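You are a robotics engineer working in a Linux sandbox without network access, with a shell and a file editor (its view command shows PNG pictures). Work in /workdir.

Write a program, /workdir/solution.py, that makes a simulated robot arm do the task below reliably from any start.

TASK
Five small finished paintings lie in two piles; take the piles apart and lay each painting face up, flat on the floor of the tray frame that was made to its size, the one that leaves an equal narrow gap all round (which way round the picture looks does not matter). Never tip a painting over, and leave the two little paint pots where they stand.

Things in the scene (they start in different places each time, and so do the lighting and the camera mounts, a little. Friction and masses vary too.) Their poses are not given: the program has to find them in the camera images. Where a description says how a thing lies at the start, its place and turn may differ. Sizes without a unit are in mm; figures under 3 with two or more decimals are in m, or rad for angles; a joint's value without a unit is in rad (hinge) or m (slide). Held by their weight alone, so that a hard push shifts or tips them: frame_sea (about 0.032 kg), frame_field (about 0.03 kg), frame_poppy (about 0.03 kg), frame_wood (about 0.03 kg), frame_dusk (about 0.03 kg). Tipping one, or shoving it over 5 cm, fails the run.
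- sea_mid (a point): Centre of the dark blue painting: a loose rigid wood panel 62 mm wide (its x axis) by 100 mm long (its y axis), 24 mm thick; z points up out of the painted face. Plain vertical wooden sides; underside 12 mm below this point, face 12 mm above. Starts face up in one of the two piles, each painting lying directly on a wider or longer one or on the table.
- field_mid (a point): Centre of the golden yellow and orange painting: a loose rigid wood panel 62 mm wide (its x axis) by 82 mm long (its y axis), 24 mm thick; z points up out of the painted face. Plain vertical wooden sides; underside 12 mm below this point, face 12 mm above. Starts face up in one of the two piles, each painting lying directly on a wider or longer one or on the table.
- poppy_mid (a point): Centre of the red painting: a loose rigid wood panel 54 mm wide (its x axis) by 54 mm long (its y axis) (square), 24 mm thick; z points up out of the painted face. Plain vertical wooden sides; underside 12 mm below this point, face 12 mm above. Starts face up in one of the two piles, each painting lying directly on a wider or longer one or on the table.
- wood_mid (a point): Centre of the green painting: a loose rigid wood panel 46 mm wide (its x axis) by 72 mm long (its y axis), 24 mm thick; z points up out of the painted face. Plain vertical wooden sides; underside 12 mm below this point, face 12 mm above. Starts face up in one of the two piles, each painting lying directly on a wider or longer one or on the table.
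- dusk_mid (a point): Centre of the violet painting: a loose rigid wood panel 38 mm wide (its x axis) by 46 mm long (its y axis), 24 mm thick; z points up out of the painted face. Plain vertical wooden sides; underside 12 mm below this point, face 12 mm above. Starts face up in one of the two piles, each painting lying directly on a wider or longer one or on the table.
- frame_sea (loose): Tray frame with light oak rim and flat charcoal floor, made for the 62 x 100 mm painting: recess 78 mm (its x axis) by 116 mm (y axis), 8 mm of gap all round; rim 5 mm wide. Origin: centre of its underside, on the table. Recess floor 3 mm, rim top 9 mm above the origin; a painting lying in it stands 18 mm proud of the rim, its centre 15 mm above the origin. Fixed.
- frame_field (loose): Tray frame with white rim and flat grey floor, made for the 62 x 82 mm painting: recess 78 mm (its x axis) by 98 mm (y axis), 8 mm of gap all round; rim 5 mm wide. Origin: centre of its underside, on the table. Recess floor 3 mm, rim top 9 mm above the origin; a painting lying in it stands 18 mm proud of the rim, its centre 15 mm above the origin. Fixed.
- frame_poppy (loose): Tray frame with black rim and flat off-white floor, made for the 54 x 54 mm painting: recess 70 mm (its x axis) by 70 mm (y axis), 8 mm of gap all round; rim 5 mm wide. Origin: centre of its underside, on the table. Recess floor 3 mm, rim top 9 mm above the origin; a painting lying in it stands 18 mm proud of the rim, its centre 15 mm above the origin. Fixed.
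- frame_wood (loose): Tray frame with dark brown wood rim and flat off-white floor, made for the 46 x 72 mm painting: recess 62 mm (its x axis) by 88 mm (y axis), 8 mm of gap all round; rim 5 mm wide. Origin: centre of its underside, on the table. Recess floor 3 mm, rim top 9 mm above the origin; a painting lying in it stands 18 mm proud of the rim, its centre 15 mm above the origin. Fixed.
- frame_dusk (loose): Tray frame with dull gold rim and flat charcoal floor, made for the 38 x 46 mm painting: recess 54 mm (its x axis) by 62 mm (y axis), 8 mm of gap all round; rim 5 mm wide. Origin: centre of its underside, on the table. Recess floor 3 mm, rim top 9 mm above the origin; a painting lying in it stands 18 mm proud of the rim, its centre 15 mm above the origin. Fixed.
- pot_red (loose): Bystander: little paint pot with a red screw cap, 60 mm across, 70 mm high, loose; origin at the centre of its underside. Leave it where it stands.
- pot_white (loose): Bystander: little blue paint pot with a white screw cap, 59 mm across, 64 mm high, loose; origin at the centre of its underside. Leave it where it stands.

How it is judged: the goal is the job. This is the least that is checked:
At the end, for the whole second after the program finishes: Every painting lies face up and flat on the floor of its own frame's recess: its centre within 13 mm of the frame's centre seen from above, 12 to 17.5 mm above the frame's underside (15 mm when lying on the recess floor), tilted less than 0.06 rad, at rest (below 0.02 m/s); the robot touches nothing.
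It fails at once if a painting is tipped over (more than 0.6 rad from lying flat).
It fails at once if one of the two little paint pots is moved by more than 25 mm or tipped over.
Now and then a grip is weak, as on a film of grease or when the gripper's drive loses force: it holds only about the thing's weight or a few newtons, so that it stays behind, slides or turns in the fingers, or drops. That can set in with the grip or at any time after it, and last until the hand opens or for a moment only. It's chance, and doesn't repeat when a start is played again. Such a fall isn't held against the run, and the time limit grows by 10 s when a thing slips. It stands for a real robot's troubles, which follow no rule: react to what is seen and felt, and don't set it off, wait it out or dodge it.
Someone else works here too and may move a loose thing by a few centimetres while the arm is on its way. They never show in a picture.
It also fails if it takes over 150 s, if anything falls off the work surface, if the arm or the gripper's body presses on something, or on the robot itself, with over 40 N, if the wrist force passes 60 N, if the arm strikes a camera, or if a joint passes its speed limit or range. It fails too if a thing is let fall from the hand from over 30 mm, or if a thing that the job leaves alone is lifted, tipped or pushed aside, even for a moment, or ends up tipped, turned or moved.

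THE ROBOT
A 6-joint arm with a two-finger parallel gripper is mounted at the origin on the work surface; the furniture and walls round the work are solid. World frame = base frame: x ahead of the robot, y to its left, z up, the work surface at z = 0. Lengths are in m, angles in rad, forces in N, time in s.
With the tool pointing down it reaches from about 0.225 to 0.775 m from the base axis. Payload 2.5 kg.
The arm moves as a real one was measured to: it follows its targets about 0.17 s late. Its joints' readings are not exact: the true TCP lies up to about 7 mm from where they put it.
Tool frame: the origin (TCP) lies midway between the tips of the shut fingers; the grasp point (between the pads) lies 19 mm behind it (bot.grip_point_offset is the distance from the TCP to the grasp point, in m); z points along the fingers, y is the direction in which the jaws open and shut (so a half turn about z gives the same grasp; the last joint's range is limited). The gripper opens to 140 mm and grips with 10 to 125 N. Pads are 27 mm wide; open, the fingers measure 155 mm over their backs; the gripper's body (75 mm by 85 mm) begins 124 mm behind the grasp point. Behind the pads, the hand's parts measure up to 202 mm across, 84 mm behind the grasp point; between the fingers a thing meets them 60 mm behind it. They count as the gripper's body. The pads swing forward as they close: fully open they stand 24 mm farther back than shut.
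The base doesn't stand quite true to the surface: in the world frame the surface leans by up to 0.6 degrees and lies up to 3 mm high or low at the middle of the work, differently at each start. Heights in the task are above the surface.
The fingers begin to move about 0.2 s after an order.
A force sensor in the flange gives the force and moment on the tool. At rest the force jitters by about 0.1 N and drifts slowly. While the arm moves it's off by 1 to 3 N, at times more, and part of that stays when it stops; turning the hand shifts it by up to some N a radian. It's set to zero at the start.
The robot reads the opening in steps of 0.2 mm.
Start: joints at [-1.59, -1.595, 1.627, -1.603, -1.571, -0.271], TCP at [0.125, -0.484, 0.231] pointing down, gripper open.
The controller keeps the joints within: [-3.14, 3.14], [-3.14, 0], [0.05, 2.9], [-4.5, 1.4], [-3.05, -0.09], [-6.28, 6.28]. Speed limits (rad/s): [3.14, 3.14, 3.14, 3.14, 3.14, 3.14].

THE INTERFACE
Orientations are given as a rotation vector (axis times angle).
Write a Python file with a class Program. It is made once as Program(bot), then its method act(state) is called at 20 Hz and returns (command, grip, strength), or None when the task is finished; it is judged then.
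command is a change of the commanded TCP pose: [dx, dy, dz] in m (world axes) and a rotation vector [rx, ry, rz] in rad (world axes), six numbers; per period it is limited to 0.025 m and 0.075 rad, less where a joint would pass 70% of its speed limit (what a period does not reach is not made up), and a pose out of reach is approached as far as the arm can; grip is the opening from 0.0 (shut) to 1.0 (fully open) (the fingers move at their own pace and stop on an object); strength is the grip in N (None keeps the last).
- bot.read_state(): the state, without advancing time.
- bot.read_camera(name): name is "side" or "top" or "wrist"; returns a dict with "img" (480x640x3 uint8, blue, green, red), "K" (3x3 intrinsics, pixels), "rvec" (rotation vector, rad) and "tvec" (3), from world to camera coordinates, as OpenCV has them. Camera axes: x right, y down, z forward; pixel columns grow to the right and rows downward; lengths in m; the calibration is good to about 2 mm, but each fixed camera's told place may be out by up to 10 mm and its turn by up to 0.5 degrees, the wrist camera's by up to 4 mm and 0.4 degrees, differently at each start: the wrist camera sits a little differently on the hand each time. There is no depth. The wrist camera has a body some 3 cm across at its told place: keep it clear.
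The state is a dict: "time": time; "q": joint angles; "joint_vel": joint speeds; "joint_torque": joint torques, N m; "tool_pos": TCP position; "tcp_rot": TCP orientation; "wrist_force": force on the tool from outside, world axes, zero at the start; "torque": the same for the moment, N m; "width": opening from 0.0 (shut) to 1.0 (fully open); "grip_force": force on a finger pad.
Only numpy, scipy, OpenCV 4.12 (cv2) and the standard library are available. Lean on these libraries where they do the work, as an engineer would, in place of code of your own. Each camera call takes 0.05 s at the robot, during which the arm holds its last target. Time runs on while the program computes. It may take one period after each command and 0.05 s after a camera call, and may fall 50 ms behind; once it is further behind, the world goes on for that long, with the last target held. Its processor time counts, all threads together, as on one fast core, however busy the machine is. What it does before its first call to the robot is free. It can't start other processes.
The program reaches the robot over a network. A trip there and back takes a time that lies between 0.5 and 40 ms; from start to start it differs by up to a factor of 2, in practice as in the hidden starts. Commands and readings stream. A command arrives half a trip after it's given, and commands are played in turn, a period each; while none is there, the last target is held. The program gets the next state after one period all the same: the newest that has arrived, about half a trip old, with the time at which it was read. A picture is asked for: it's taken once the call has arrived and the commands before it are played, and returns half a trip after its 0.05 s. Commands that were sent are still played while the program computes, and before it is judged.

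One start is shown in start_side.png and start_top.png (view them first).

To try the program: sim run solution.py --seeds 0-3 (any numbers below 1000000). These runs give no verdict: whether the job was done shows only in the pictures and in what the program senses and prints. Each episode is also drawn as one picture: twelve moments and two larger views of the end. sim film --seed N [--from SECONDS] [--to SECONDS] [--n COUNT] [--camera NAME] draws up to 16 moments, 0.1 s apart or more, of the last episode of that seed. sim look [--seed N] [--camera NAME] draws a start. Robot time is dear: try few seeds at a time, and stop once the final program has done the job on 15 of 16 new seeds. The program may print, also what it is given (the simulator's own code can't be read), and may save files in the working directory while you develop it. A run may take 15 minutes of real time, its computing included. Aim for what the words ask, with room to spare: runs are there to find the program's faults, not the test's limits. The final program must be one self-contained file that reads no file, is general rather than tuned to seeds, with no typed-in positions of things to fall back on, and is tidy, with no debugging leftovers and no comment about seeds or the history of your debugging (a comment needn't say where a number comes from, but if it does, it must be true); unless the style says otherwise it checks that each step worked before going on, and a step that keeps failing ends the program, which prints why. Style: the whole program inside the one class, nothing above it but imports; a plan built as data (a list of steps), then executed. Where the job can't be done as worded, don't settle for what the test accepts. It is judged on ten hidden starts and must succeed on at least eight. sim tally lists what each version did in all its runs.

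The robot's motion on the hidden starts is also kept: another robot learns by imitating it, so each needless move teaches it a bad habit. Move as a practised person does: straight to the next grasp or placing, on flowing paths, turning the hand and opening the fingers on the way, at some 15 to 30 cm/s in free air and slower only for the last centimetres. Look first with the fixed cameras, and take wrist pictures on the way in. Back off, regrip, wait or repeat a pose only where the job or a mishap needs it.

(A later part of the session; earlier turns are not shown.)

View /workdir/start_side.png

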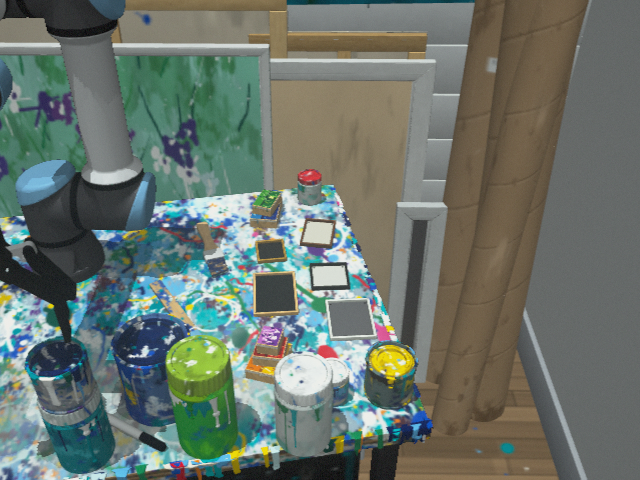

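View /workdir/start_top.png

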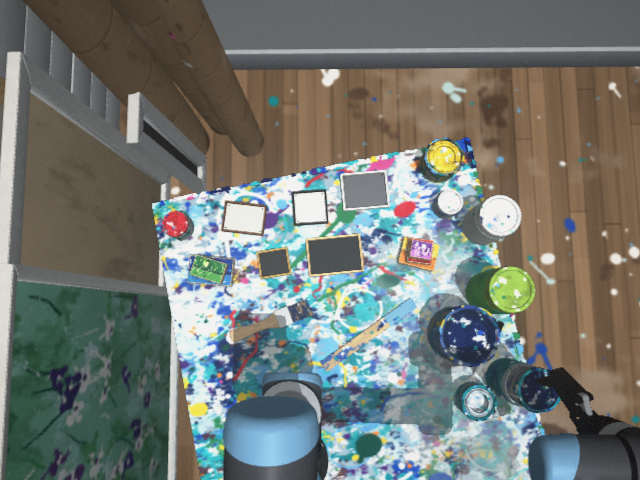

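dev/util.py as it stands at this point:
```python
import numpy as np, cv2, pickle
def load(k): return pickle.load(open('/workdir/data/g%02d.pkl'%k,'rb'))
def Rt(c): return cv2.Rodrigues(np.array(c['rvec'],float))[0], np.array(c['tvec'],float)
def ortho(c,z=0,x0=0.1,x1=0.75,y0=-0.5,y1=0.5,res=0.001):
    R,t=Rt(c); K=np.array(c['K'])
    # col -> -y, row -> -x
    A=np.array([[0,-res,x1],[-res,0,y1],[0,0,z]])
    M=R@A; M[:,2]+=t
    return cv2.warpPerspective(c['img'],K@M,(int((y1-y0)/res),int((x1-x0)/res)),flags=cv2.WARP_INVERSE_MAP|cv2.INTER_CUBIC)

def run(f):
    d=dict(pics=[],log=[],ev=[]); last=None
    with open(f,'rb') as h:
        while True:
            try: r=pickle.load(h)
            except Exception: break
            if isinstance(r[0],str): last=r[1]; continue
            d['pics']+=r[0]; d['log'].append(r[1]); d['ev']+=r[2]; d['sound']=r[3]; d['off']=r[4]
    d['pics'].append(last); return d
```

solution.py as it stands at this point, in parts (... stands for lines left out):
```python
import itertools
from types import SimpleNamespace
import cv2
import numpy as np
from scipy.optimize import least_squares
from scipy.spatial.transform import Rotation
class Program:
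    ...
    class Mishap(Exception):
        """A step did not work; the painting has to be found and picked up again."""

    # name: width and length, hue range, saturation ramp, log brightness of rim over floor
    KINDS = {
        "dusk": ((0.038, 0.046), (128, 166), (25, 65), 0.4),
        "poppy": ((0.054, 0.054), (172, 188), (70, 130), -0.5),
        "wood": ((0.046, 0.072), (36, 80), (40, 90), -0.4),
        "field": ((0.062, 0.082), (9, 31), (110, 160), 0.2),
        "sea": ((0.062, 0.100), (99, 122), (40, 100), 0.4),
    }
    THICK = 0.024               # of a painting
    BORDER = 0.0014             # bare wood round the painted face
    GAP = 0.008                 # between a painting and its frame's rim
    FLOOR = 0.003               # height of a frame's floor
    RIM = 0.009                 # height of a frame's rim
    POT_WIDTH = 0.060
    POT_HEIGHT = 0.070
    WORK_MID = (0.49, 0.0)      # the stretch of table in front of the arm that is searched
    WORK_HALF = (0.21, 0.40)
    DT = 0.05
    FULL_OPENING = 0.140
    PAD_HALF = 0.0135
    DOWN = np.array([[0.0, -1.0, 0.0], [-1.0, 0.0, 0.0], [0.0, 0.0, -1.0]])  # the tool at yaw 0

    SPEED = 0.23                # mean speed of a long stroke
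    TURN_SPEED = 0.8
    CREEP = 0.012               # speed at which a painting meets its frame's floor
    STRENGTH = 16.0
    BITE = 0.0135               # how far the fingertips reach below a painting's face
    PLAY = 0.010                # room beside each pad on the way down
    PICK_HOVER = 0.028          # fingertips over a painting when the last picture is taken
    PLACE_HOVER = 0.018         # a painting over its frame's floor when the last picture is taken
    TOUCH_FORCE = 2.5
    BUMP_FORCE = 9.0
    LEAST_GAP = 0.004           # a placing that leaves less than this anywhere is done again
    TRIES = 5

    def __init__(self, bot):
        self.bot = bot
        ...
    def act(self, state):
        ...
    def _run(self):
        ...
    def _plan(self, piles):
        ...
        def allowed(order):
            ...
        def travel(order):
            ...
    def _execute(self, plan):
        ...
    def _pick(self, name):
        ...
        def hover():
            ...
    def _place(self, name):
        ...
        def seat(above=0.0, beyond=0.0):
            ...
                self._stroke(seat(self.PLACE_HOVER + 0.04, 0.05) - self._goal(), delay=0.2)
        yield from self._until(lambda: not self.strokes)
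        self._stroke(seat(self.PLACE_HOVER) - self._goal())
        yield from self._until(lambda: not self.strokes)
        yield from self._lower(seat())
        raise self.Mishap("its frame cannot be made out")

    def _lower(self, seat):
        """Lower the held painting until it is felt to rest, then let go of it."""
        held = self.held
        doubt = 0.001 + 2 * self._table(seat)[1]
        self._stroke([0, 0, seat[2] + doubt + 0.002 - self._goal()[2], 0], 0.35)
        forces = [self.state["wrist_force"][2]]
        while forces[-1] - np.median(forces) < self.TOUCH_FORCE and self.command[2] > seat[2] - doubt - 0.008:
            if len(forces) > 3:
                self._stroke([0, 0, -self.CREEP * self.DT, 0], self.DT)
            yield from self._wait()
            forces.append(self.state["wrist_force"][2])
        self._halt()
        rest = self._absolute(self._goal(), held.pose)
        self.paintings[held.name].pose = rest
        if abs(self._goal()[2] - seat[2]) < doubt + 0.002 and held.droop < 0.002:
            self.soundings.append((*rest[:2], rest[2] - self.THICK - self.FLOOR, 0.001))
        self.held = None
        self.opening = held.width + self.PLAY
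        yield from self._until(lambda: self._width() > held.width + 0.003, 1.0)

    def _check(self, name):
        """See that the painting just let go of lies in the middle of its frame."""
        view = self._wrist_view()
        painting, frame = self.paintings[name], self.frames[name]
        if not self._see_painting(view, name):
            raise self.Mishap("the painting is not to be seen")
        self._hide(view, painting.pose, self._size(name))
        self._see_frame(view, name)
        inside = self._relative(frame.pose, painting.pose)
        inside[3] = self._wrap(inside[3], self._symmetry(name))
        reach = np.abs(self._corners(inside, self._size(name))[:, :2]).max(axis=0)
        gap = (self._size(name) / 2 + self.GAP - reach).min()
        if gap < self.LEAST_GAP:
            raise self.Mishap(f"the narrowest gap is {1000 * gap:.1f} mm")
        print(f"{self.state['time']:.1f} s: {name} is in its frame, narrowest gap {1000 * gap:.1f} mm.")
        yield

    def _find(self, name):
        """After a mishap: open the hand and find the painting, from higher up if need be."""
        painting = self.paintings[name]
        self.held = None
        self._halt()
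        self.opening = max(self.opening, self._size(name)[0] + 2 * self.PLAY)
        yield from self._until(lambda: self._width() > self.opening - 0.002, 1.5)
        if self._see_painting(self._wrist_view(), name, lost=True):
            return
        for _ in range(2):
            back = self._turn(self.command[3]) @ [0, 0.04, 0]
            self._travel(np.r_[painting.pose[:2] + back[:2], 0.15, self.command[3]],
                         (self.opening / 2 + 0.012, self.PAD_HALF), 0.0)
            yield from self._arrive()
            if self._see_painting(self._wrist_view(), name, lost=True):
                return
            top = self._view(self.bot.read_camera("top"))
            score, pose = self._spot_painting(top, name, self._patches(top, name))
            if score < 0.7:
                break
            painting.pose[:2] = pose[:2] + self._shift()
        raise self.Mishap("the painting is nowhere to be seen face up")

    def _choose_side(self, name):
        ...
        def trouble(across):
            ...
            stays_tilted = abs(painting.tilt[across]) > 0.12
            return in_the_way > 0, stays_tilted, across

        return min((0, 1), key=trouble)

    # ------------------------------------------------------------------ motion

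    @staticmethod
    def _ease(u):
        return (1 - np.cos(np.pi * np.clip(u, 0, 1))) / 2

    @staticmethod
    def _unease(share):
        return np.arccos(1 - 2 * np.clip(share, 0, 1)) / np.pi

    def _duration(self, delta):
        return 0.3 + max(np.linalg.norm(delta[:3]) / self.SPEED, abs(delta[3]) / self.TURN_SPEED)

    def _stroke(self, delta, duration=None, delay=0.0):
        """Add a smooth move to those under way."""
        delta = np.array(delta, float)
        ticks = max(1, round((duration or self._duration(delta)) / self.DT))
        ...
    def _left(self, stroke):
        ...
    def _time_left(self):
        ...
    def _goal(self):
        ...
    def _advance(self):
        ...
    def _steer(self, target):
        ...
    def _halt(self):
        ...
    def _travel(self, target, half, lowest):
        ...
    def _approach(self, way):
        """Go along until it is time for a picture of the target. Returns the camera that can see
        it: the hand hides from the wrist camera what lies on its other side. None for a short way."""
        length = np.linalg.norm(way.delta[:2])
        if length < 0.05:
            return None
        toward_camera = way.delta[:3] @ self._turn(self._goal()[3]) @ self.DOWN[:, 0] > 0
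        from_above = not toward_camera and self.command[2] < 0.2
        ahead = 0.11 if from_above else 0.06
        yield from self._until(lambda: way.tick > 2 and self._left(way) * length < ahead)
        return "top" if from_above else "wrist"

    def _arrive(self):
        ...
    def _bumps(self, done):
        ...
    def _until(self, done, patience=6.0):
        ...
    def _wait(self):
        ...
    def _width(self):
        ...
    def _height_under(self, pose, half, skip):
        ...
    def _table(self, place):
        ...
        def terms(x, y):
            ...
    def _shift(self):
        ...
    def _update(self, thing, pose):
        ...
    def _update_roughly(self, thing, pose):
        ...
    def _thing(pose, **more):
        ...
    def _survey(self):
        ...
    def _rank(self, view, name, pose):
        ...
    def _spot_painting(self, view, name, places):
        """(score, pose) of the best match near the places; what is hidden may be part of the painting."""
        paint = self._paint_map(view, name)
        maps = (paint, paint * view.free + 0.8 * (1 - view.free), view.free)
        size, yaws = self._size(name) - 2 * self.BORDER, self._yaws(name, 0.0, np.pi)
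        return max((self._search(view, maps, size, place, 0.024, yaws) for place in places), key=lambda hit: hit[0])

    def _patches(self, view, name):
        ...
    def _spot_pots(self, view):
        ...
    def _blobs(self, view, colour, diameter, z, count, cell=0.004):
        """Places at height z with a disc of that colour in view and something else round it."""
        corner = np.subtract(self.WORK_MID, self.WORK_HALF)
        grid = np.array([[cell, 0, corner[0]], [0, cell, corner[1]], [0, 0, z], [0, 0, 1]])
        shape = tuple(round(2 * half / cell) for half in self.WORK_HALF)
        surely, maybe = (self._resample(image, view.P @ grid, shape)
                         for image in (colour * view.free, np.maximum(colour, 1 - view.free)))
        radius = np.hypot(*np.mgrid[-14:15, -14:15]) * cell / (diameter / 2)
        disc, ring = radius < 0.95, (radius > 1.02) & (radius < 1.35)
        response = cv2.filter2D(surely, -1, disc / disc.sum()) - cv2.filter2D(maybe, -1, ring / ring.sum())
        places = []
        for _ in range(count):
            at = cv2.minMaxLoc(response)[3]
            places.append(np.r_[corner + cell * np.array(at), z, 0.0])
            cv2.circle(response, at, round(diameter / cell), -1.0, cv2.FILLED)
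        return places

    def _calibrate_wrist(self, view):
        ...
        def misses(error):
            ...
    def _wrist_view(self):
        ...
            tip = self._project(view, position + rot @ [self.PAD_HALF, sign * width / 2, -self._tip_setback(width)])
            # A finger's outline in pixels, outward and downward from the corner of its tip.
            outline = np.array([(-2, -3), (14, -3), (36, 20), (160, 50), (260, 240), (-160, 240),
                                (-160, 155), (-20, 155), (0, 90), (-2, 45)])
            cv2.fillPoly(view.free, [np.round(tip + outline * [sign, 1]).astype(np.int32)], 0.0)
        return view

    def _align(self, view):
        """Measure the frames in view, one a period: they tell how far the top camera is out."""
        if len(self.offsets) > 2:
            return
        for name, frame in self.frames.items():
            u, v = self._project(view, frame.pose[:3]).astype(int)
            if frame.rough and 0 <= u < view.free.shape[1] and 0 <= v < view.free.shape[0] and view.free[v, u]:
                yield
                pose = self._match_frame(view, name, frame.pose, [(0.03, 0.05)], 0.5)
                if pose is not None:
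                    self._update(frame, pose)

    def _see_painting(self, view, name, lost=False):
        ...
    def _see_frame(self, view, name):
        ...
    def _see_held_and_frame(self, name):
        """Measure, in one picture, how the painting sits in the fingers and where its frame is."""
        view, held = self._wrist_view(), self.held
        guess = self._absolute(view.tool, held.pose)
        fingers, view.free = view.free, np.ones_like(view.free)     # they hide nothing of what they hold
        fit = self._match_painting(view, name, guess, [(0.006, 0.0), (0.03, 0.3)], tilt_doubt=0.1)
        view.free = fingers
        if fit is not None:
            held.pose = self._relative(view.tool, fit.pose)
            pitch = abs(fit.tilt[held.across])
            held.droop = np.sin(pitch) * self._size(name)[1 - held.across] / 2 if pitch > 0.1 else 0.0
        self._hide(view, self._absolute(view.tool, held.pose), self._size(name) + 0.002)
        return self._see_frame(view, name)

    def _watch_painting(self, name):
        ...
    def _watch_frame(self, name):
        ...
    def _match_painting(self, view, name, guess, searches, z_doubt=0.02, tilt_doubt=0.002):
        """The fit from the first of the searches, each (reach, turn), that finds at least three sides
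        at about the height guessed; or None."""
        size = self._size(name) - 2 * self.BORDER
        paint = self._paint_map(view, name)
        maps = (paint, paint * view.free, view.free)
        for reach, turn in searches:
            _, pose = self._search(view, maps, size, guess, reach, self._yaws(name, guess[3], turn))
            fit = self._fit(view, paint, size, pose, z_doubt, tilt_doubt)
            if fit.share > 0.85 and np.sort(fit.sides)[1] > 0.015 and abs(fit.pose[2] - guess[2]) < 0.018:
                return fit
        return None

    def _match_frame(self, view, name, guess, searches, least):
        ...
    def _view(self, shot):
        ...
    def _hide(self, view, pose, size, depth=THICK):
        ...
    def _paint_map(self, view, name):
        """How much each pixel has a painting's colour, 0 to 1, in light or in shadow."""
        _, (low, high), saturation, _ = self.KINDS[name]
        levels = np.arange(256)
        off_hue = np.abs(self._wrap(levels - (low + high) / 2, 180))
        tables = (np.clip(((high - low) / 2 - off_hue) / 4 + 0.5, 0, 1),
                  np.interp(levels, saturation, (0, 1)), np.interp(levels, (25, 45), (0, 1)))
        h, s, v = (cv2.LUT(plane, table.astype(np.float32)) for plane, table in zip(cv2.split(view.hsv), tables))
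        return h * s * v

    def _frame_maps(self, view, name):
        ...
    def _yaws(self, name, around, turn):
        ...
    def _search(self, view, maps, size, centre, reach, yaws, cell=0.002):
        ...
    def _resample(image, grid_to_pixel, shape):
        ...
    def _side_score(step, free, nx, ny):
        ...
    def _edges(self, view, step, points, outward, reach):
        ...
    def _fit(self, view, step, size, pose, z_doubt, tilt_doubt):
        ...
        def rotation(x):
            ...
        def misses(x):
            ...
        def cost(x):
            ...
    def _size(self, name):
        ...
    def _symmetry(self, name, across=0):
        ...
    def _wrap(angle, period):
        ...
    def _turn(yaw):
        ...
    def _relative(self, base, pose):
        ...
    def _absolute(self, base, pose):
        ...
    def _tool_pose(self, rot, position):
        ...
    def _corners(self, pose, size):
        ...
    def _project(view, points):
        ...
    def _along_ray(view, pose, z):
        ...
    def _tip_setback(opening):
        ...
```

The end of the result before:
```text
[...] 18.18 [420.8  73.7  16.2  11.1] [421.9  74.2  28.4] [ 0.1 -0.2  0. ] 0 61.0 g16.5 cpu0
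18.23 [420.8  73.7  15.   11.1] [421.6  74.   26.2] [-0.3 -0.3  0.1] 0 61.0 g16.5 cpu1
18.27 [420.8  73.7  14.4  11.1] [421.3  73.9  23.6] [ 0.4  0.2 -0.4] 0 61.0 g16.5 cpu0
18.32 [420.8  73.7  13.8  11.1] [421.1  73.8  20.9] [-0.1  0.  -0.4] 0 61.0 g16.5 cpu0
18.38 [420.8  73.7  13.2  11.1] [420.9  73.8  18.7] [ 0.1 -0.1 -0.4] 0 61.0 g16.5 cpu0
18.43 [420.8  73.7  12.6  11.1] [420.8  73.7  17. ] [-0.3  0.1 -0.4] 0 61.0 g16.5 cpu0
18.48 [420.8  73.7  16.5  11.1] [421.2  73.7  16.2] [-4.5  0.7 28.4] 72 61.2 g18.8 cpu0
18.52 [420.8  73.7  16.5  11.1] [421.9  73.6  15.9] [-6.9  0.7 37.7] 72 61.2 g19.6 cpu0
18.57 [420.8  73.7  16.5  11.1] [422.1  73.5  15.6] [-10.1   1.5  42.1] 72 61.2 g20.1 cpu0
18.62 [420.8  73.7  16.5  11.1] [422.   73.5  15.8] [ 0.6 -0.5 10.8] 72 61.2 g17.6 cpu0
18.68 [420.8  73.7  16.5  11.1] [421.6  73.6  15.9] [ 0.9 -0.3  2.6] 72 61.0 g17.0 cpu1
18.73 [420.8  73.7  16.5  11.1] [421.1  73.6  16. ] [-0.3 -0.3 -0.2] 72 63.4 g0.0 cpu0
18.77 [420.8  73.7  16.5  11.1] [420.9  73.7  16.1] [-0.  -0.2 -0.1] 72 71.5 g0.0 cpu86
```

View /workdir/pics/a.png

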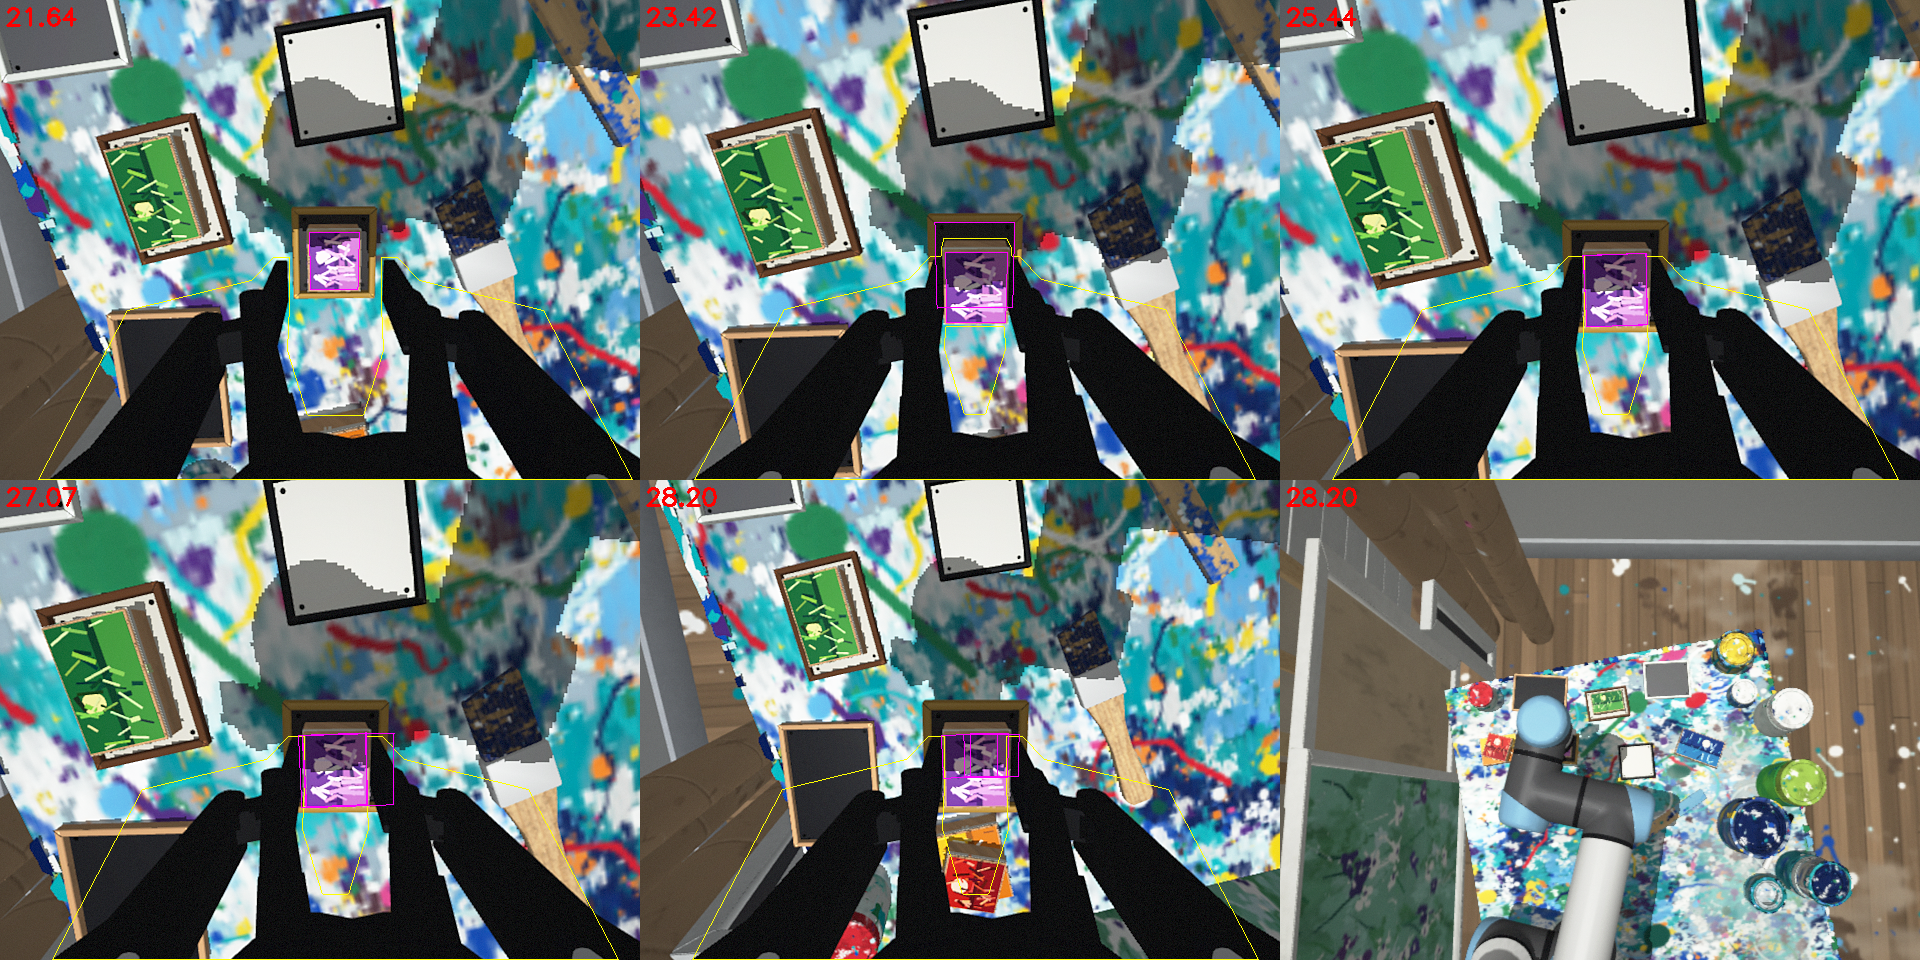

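```bash
cd /workdir/dev; cat > t4.py <<'E'
import sys,glob; sys.path.insert(0,'/workdir')
from util import *
from solution import Program
np.set_printoptions(precision=1,suppress=True,linewidth=170)
p=Program(None)
d=run(glob.glob('../data/r22904*')[0])
for c in d['pics']:
    for size,pose,tilt,share,sides,P,tool in c['fits']:
        if abs(size[1]-.0792)<1e-4 and c['name']=='wrist':
            v=p._view(c); v.P=P
            offs=np.arange(-.002,.0031,.0004); print(c['t'],pose*1e3)
            for ax,sg in ((0,1),(0,-1),(1,1),(1,-1)):
                row=[]
                for o in offs:
                    q=np.zeros((20,3)); q[:,ax]=sg*(size[ax]/2+o); q[:,1-ax]=np.linspace(-.02,.02,20)
                    px=p._project(v,q@p._turn(pose[3]).T+pose[:3]).astype(np.float32)
                    row.append(np.median(cv2.remap(v.hsv[...,1].copy(),px[None],None,cv2.INTER_LINEAR)))
                print('  ',np.array(row))
            last=c
cv2.imwrite('../pics/a.png',cv2.resize(last['img'][190:370,250:410],None,fx=5,fy=5,interpolation=cv2.INTER_NEAREST))
E
python3 t4.py
```

View /workdir/pics/a.png

```text
15.5833 [434.1 218.7  30.2 -59.8]
   [208.5 210.  210.  193.5 167.5 143.  114.   75.5  43.   25.   20.5  22.   24. ]
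   [201.  202.5 200.5 184.  165.  141.5 111.5  67.5  52.   73.   82.   79.5  74.5]
   [212.  217.  223.5 205.  166.  114.   67.   71.   97.   99.   92.   81.5  74. ]
   [195.  197.  191.5 176.  151.5 129.5 118.  106.5  84.   56.5  56.5  86.5 110.5]
17.2667 [430.1 164.2  65.2  32.5]
   [215.5 219.  219.  201.5 164.  134.  114.   91.   58.   61.5  63.5  62.5  63.5]
   [205.  208.  211.5 197.  166.  137.  113.5 108.  104.  102.   96.5  95.   96. ]
   [216.  221.5 226.5 208.5 157.5  82.   61.   58.   55.   51.   47.5  44.   40.5]
   [201.  202.  201.5 191.  163.5 133.5 120.  116.   92.   53.   55.5  88.  118. ]
17.8417 [422.8  78.5  55.8 181.7]
   [218.  221.  220.  205.5 169.  137.5 116.5  94.5  54.5  49.5  63.5  65.   66. ]
   [208.  211.  213.  201.5 170.  138.  115.5 100.   93.   91.   96.   96.5  98. ]
   [222.  224.5 232.  205.5 170.  105.   56.5  21.   17.5  15.5  18.5  18.5  20. ]
   [199.  201.  200.5 188.5 160.5 131.5 120.5 113.5  95.   52.   50.5  79.  116. ]
18.775 [420.9  73.9  33.  195. ]
   [222.  224.  226.  206.  169.  138.  116.5  92.   49.   16.   15.   20.   21. ]
   [210.5 214.5 215.  198.  166.  138.  110.5  84.5  54.   34.5  36.   33.   40.5]
   [224.5 230.  213.5 180.  111.   63.   25.   19.5  22.5  35.   57.   84.   83. ]
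   [198.5 199.5 201.5 188.  165.  129.  123.  117.  105.   60.   50.   69.  109.5]
```

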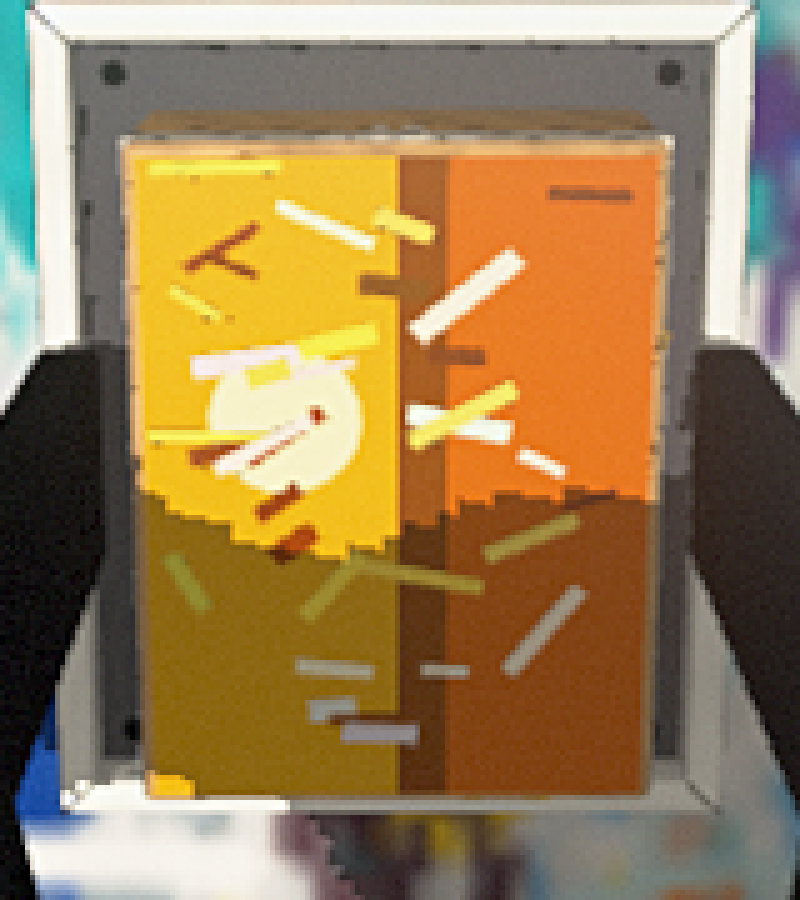

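```bash
cd /workdir; python3 - <<'E'
s=open('solution.py').read()
def rep(a,b):
    global s
    assert s.count(a)==1,(s.count(a),a); s=s.replace(a,b)
def block(a,b,new):
    global s
    i=s.index(a); j=s.index(b,i); s=s[:i]+new+s[j:]
rep("STRENGTH = 16.0","STRENGTH = 10.0")
rep("BITE = 0.0135 ","BITE = 0.0115 ")
rep("TOUCH_FORCE = 2.5","TOUCH_FORCE = 1.8")
rep("(110, 160), 0.2)","(110, 160, 230), 0.2)")
rep("np.interp(levels, saturation, (0, 1))","np.interp(levels, saturation, np.subtract(saturation, saturation[0]) / (saturation[1] - saturation[0]))")
rep('''        maps = (paint, paint * view.free + 0.8 * (1 - view.free), view.free)''','''        maps = (paint, np.minimum(paint, 1) * view.free + 0.8 * (1 - view.free), view.free)''')
rep('''        maps = (paint, paint * view.free, view.free)''','''        maps = (paint, np.minimum(paint, view.free), view.free)''')
rep("for image in (colour * view.free, np.maximum(colour, 1 - view.free)))","for image in (np.minimum(colour, view.free), np.maximum(colour, 1 - view.free)))")
block("    def _lower(","    def _find(",'''    def _lower(self, seat):
        """Lower the held painting until it is felt to rest, then let go of it."""
        held = self.held
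        slow = seat[2] + 0.0025 + 2 * self._table(seat)[1]
        # A weak grip slides with hardly any force, so the fingertips stop short of the rim regardless.
        lowest = seat[2] - 0.004 - held.droop
        self._stroke([0, 0, slow - self._goal()[2], 0], 0.3)
        forces = [self.state["wrist_force"][2]]
        touched = False
        while not touched and self.state["tool_pos"][2] > lowest + 0.001:
            if len(forces) > 3 and self._goal()[2] > lowest:
                self._stroke([0, 0, -self.CREEP * self.DT, 0], self.DT)
            yield from self._wait()
            forces.append(self.state["wrist_force"][2])
            touched = forces[-1] - np.median(forces[-6:]) > self.TOUCH_FORCE or len(forces) > 60
        self._halt()
        rest = self._absolute(self._goal(), held.pose)
        self.paintings[held.name].pose = rest
        if touched and self._goal()[2] < slow and not held.droop:
            self.soundings.append((*rest[:2], rest[2] - self.THICK - self.FLOOR, 0.001))
        self.held = None
        self.opening = held.width + self.PLAY
        yield from self._until(lambda: self._width() > held.width + 0.004, 0.6)
        if self._width() <= held.width + 0.004:     # the fingertips are caught between painting and rim
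            self.opening = held.width + 0.001
            self._stroke([0, 0, 0.008, 0], delay=0.3)
            yield from self._until(lambda: not self.strokes)
            self.opening = held.width + self.PLAY
            yield from self._until(lambda: self._width() > held.width + 0.004, 0.6)

    def _check(self, name):
        """See that the painting just let go of lies in the middle of its frame."""
        view = self._wrist_view()
        painting, frame = self.paintings[name], self.frames[name]
        if not self._see_painting(self._between_fingers(view), name):
            raise self.Mishap("the painting is not to be seen")
        self._hide(view, painting.pose, self._size(name))
        self._see_frame(view, name)
        inside = self._relative(frame.pose, painting.pose)
        reach = np.abs(self._corners(inside, self._size(name))[:, :2]).max(axis=0)
        gap = (self._size(name) / 2 + self.GAP - reach).min()
        if gap < self.LEAST_GAP:
            raise self.Mishap(f"the narrowest gap is {1000 * gap:.1f} mm")
        print(f"{self.state['time']:.1f} s: {name} is in its frame, narrowest gap {1000 * gap:.1f} mm.")
        yield

''')
rep('''        fingers, view.free = view.free, np.ones_like(view.free)     # they hide nothing of what they hold
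        fit = self._match_painting(view, name, guess, [(0.006, 0.0), (0.03, 0.3)], tilt_doubt=0.1)
        view.free = fingers
''','''        fit = self._match_painting(self._between_fingers(view), name, guess,
                                   [(0.006, 0.0), (0.03, 0.3)], tilt_doubt=0.1)
''')
rep('''    def _align(''','''    @staticmethod
    def _between_fingers(view):
        """The same view for a painting between the fingers, of which they hide nothing."""
        return SimpleNamespace(**{**vars(view), "free": np.ones_like(view.free)})

    def _align(''')
rep("ahead = 0.11 if from_above else 0.06","ahead = 0.15 if from_above else 0.06")
open('solution.py','w').write(s)
E
python3 dev/mk.py; cat > dev/sum.py <<'E'
import sys,glob
from util import *
np.set_printoptions(precision=1,suppress=True,linewidth=170)
N={352:'dusk',512:'poppy',432:'wood'}
for k in sys.argv[1:]:
    d=run(glob.glob('../data/r%s*'%k)[0]); print('==',k)
    L=d['log']; ev=d['ev']
    for a,b in zip(ev[::2],ev[1::2]):
        F=[np.linalg.norm(st['wrist_force']) for st,*_ in L if a[1]<=st['time']<=b[1]]
        print('%5.1f %-6s lower %.2fs  touch-pred %.1f (sd %.1f) inhand'%(a[1],a[2],b[1]-a[1],1e3*(b[2][2]-a[3][2]),a[5][1]*1e3),a[4]*[1e3,1e3,1e3,57.3],'F %.0f'%max(F))
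    print(' sound',[tuple(np.round(np.array(x)*1e3,1)[1:].tolist()) for x in d['sound']])
    print(' pics',' '.join('%.1f%s%d'%(c['t'],c['name'][0],len(c['fits'])) for c in d['pics']))
E
sim run dev/logged.py --seeds 0,2,3,4
```

```text
seed 0: ran (32.33 s, 1.07 s of it while the program computed)
  peaks (forces smoothed over 0.04 s; joint_speed as a share of its limit): {'wrist_N': 23.21, 'joint_speed': 0.32}
  printed:
    Piles, from the top: [['dusk', 'poppy', 'field'], ['wood', 'sea']] Order: ['wood', 'dusk', 'poppy', 'sea', 'field']
    log 23167_1784
    7.2 s: wood is in its frame, narrowest gap 7.4 mm.
    12.5 s: dusk is in its frame, narrowest gap 7.6 mm.
    18.0 s: poppy is in its frame, narrowest gap 7.7 mm.
    23.9 s: sea is in its frame, narrowest gap 7.5 mm.
    30.2 s: field is in its frame, narrowest gap 7.8 mm.
    All five paintings lie in their frames.
seed 2: ran (31.13 s, 0.97 s of it while the program computed)
  peaks (forces smoothed over 0.04 s; joint_speed as a share of its limit): {'wrist_N': 23.78, 'joint_speed': 0.3}; upsets: ['frame_sea was moved 19 mm at 3.3 s']
  printed:
    Piles, from the top: [['dusk', 'wood', 'field'], ['poppy', 'sea']] Order: ['poppy', 'dusk', 'wood', 'field', 'sea']
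    log 23182_1786
    7.1 s: poppy is in its frame, narrowest gap 7.0 mm.
    12.7 s: dusk is in its frame, narrowest gap 7.0 mm.
    18.2 s: wood is in its frame, narrowest gap 7.6 mm.
    23.7 s: field is in its frame, narrowest gap 7.3 mm.
    29.0 s: sea is in its frame, narrowest gap 6.8 mm.
    All five paintings lie in their frames.
seed 3: ran (31.02 s, 0.93 s of it while the program computed)
  peaks (forces smoothed over 0.04 s; joint_speed as a share of its limit): {'wrist_N': 22.42, 'joint_speed': 0.41}; upsets: ['frame_sea was moved 25 mm at 5.6 s']
  printed:
    Piles, from the top: [['dusk', 'poppy', 'sea'], ['wood', 'field']] Order: ['dusk', 'poppy', 'wood', 'sea', 'field']
    log 23182_1789
    6.9 s: dusk is in its frame, narrowest gap 7.0 mm.
    11.9 s: poppy is in its frame, narrowest gap 7.7 mm.
    18.3 s: wood is in its frame, narrowest gap 7.5 mm.
    24.1 s: sea is in its frame, narrowest gap 7.7 mm.
    28.9 s: field is in its frame, narrowest gap 7.5 mm.
    All five paintings lie in their frames.
seed 4: ran (32.05 s, 0.69 s of it while the program computed)
  peaks (forces smoothed over 0.04 s; joint_speed as a share of its limit): {'wrist_N': 21.85, 'joint_speed': 0.34}
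  printed:
    Piles, from the top: [['dusk', 'wood', 'field'], ['poppy', 'sea']] Order: ['poppy', 'dusk', 'wood', 'field', 'sea']
    log 23183_1793
    8.1 s: poppy is in its frame, narrowest gap 7.6 mm.
    12.9 s: dusk is in its frame, narrowest gap 7.8 mm.
    18.2 s: wood is in its frame, narrowest gap 7.8 mm.
    24.8 s: field is in its frame, narrowest gap 7.1 mm.
    29.9 s: sea is in its frame, narrowest gap 7.4 mm.
    All five paintings lie in their frames.
seed 0 drawn, picture: /workdir/pics/film_24_0.png
seed 2 drawn, picture: /workdir/pics/film_24_2.png
seed 3 drawn, picture: /workdir/pics/film_24_3.png
seed 4 drawn, picture: /workdir/pics/film_24_4.png
4 run
```

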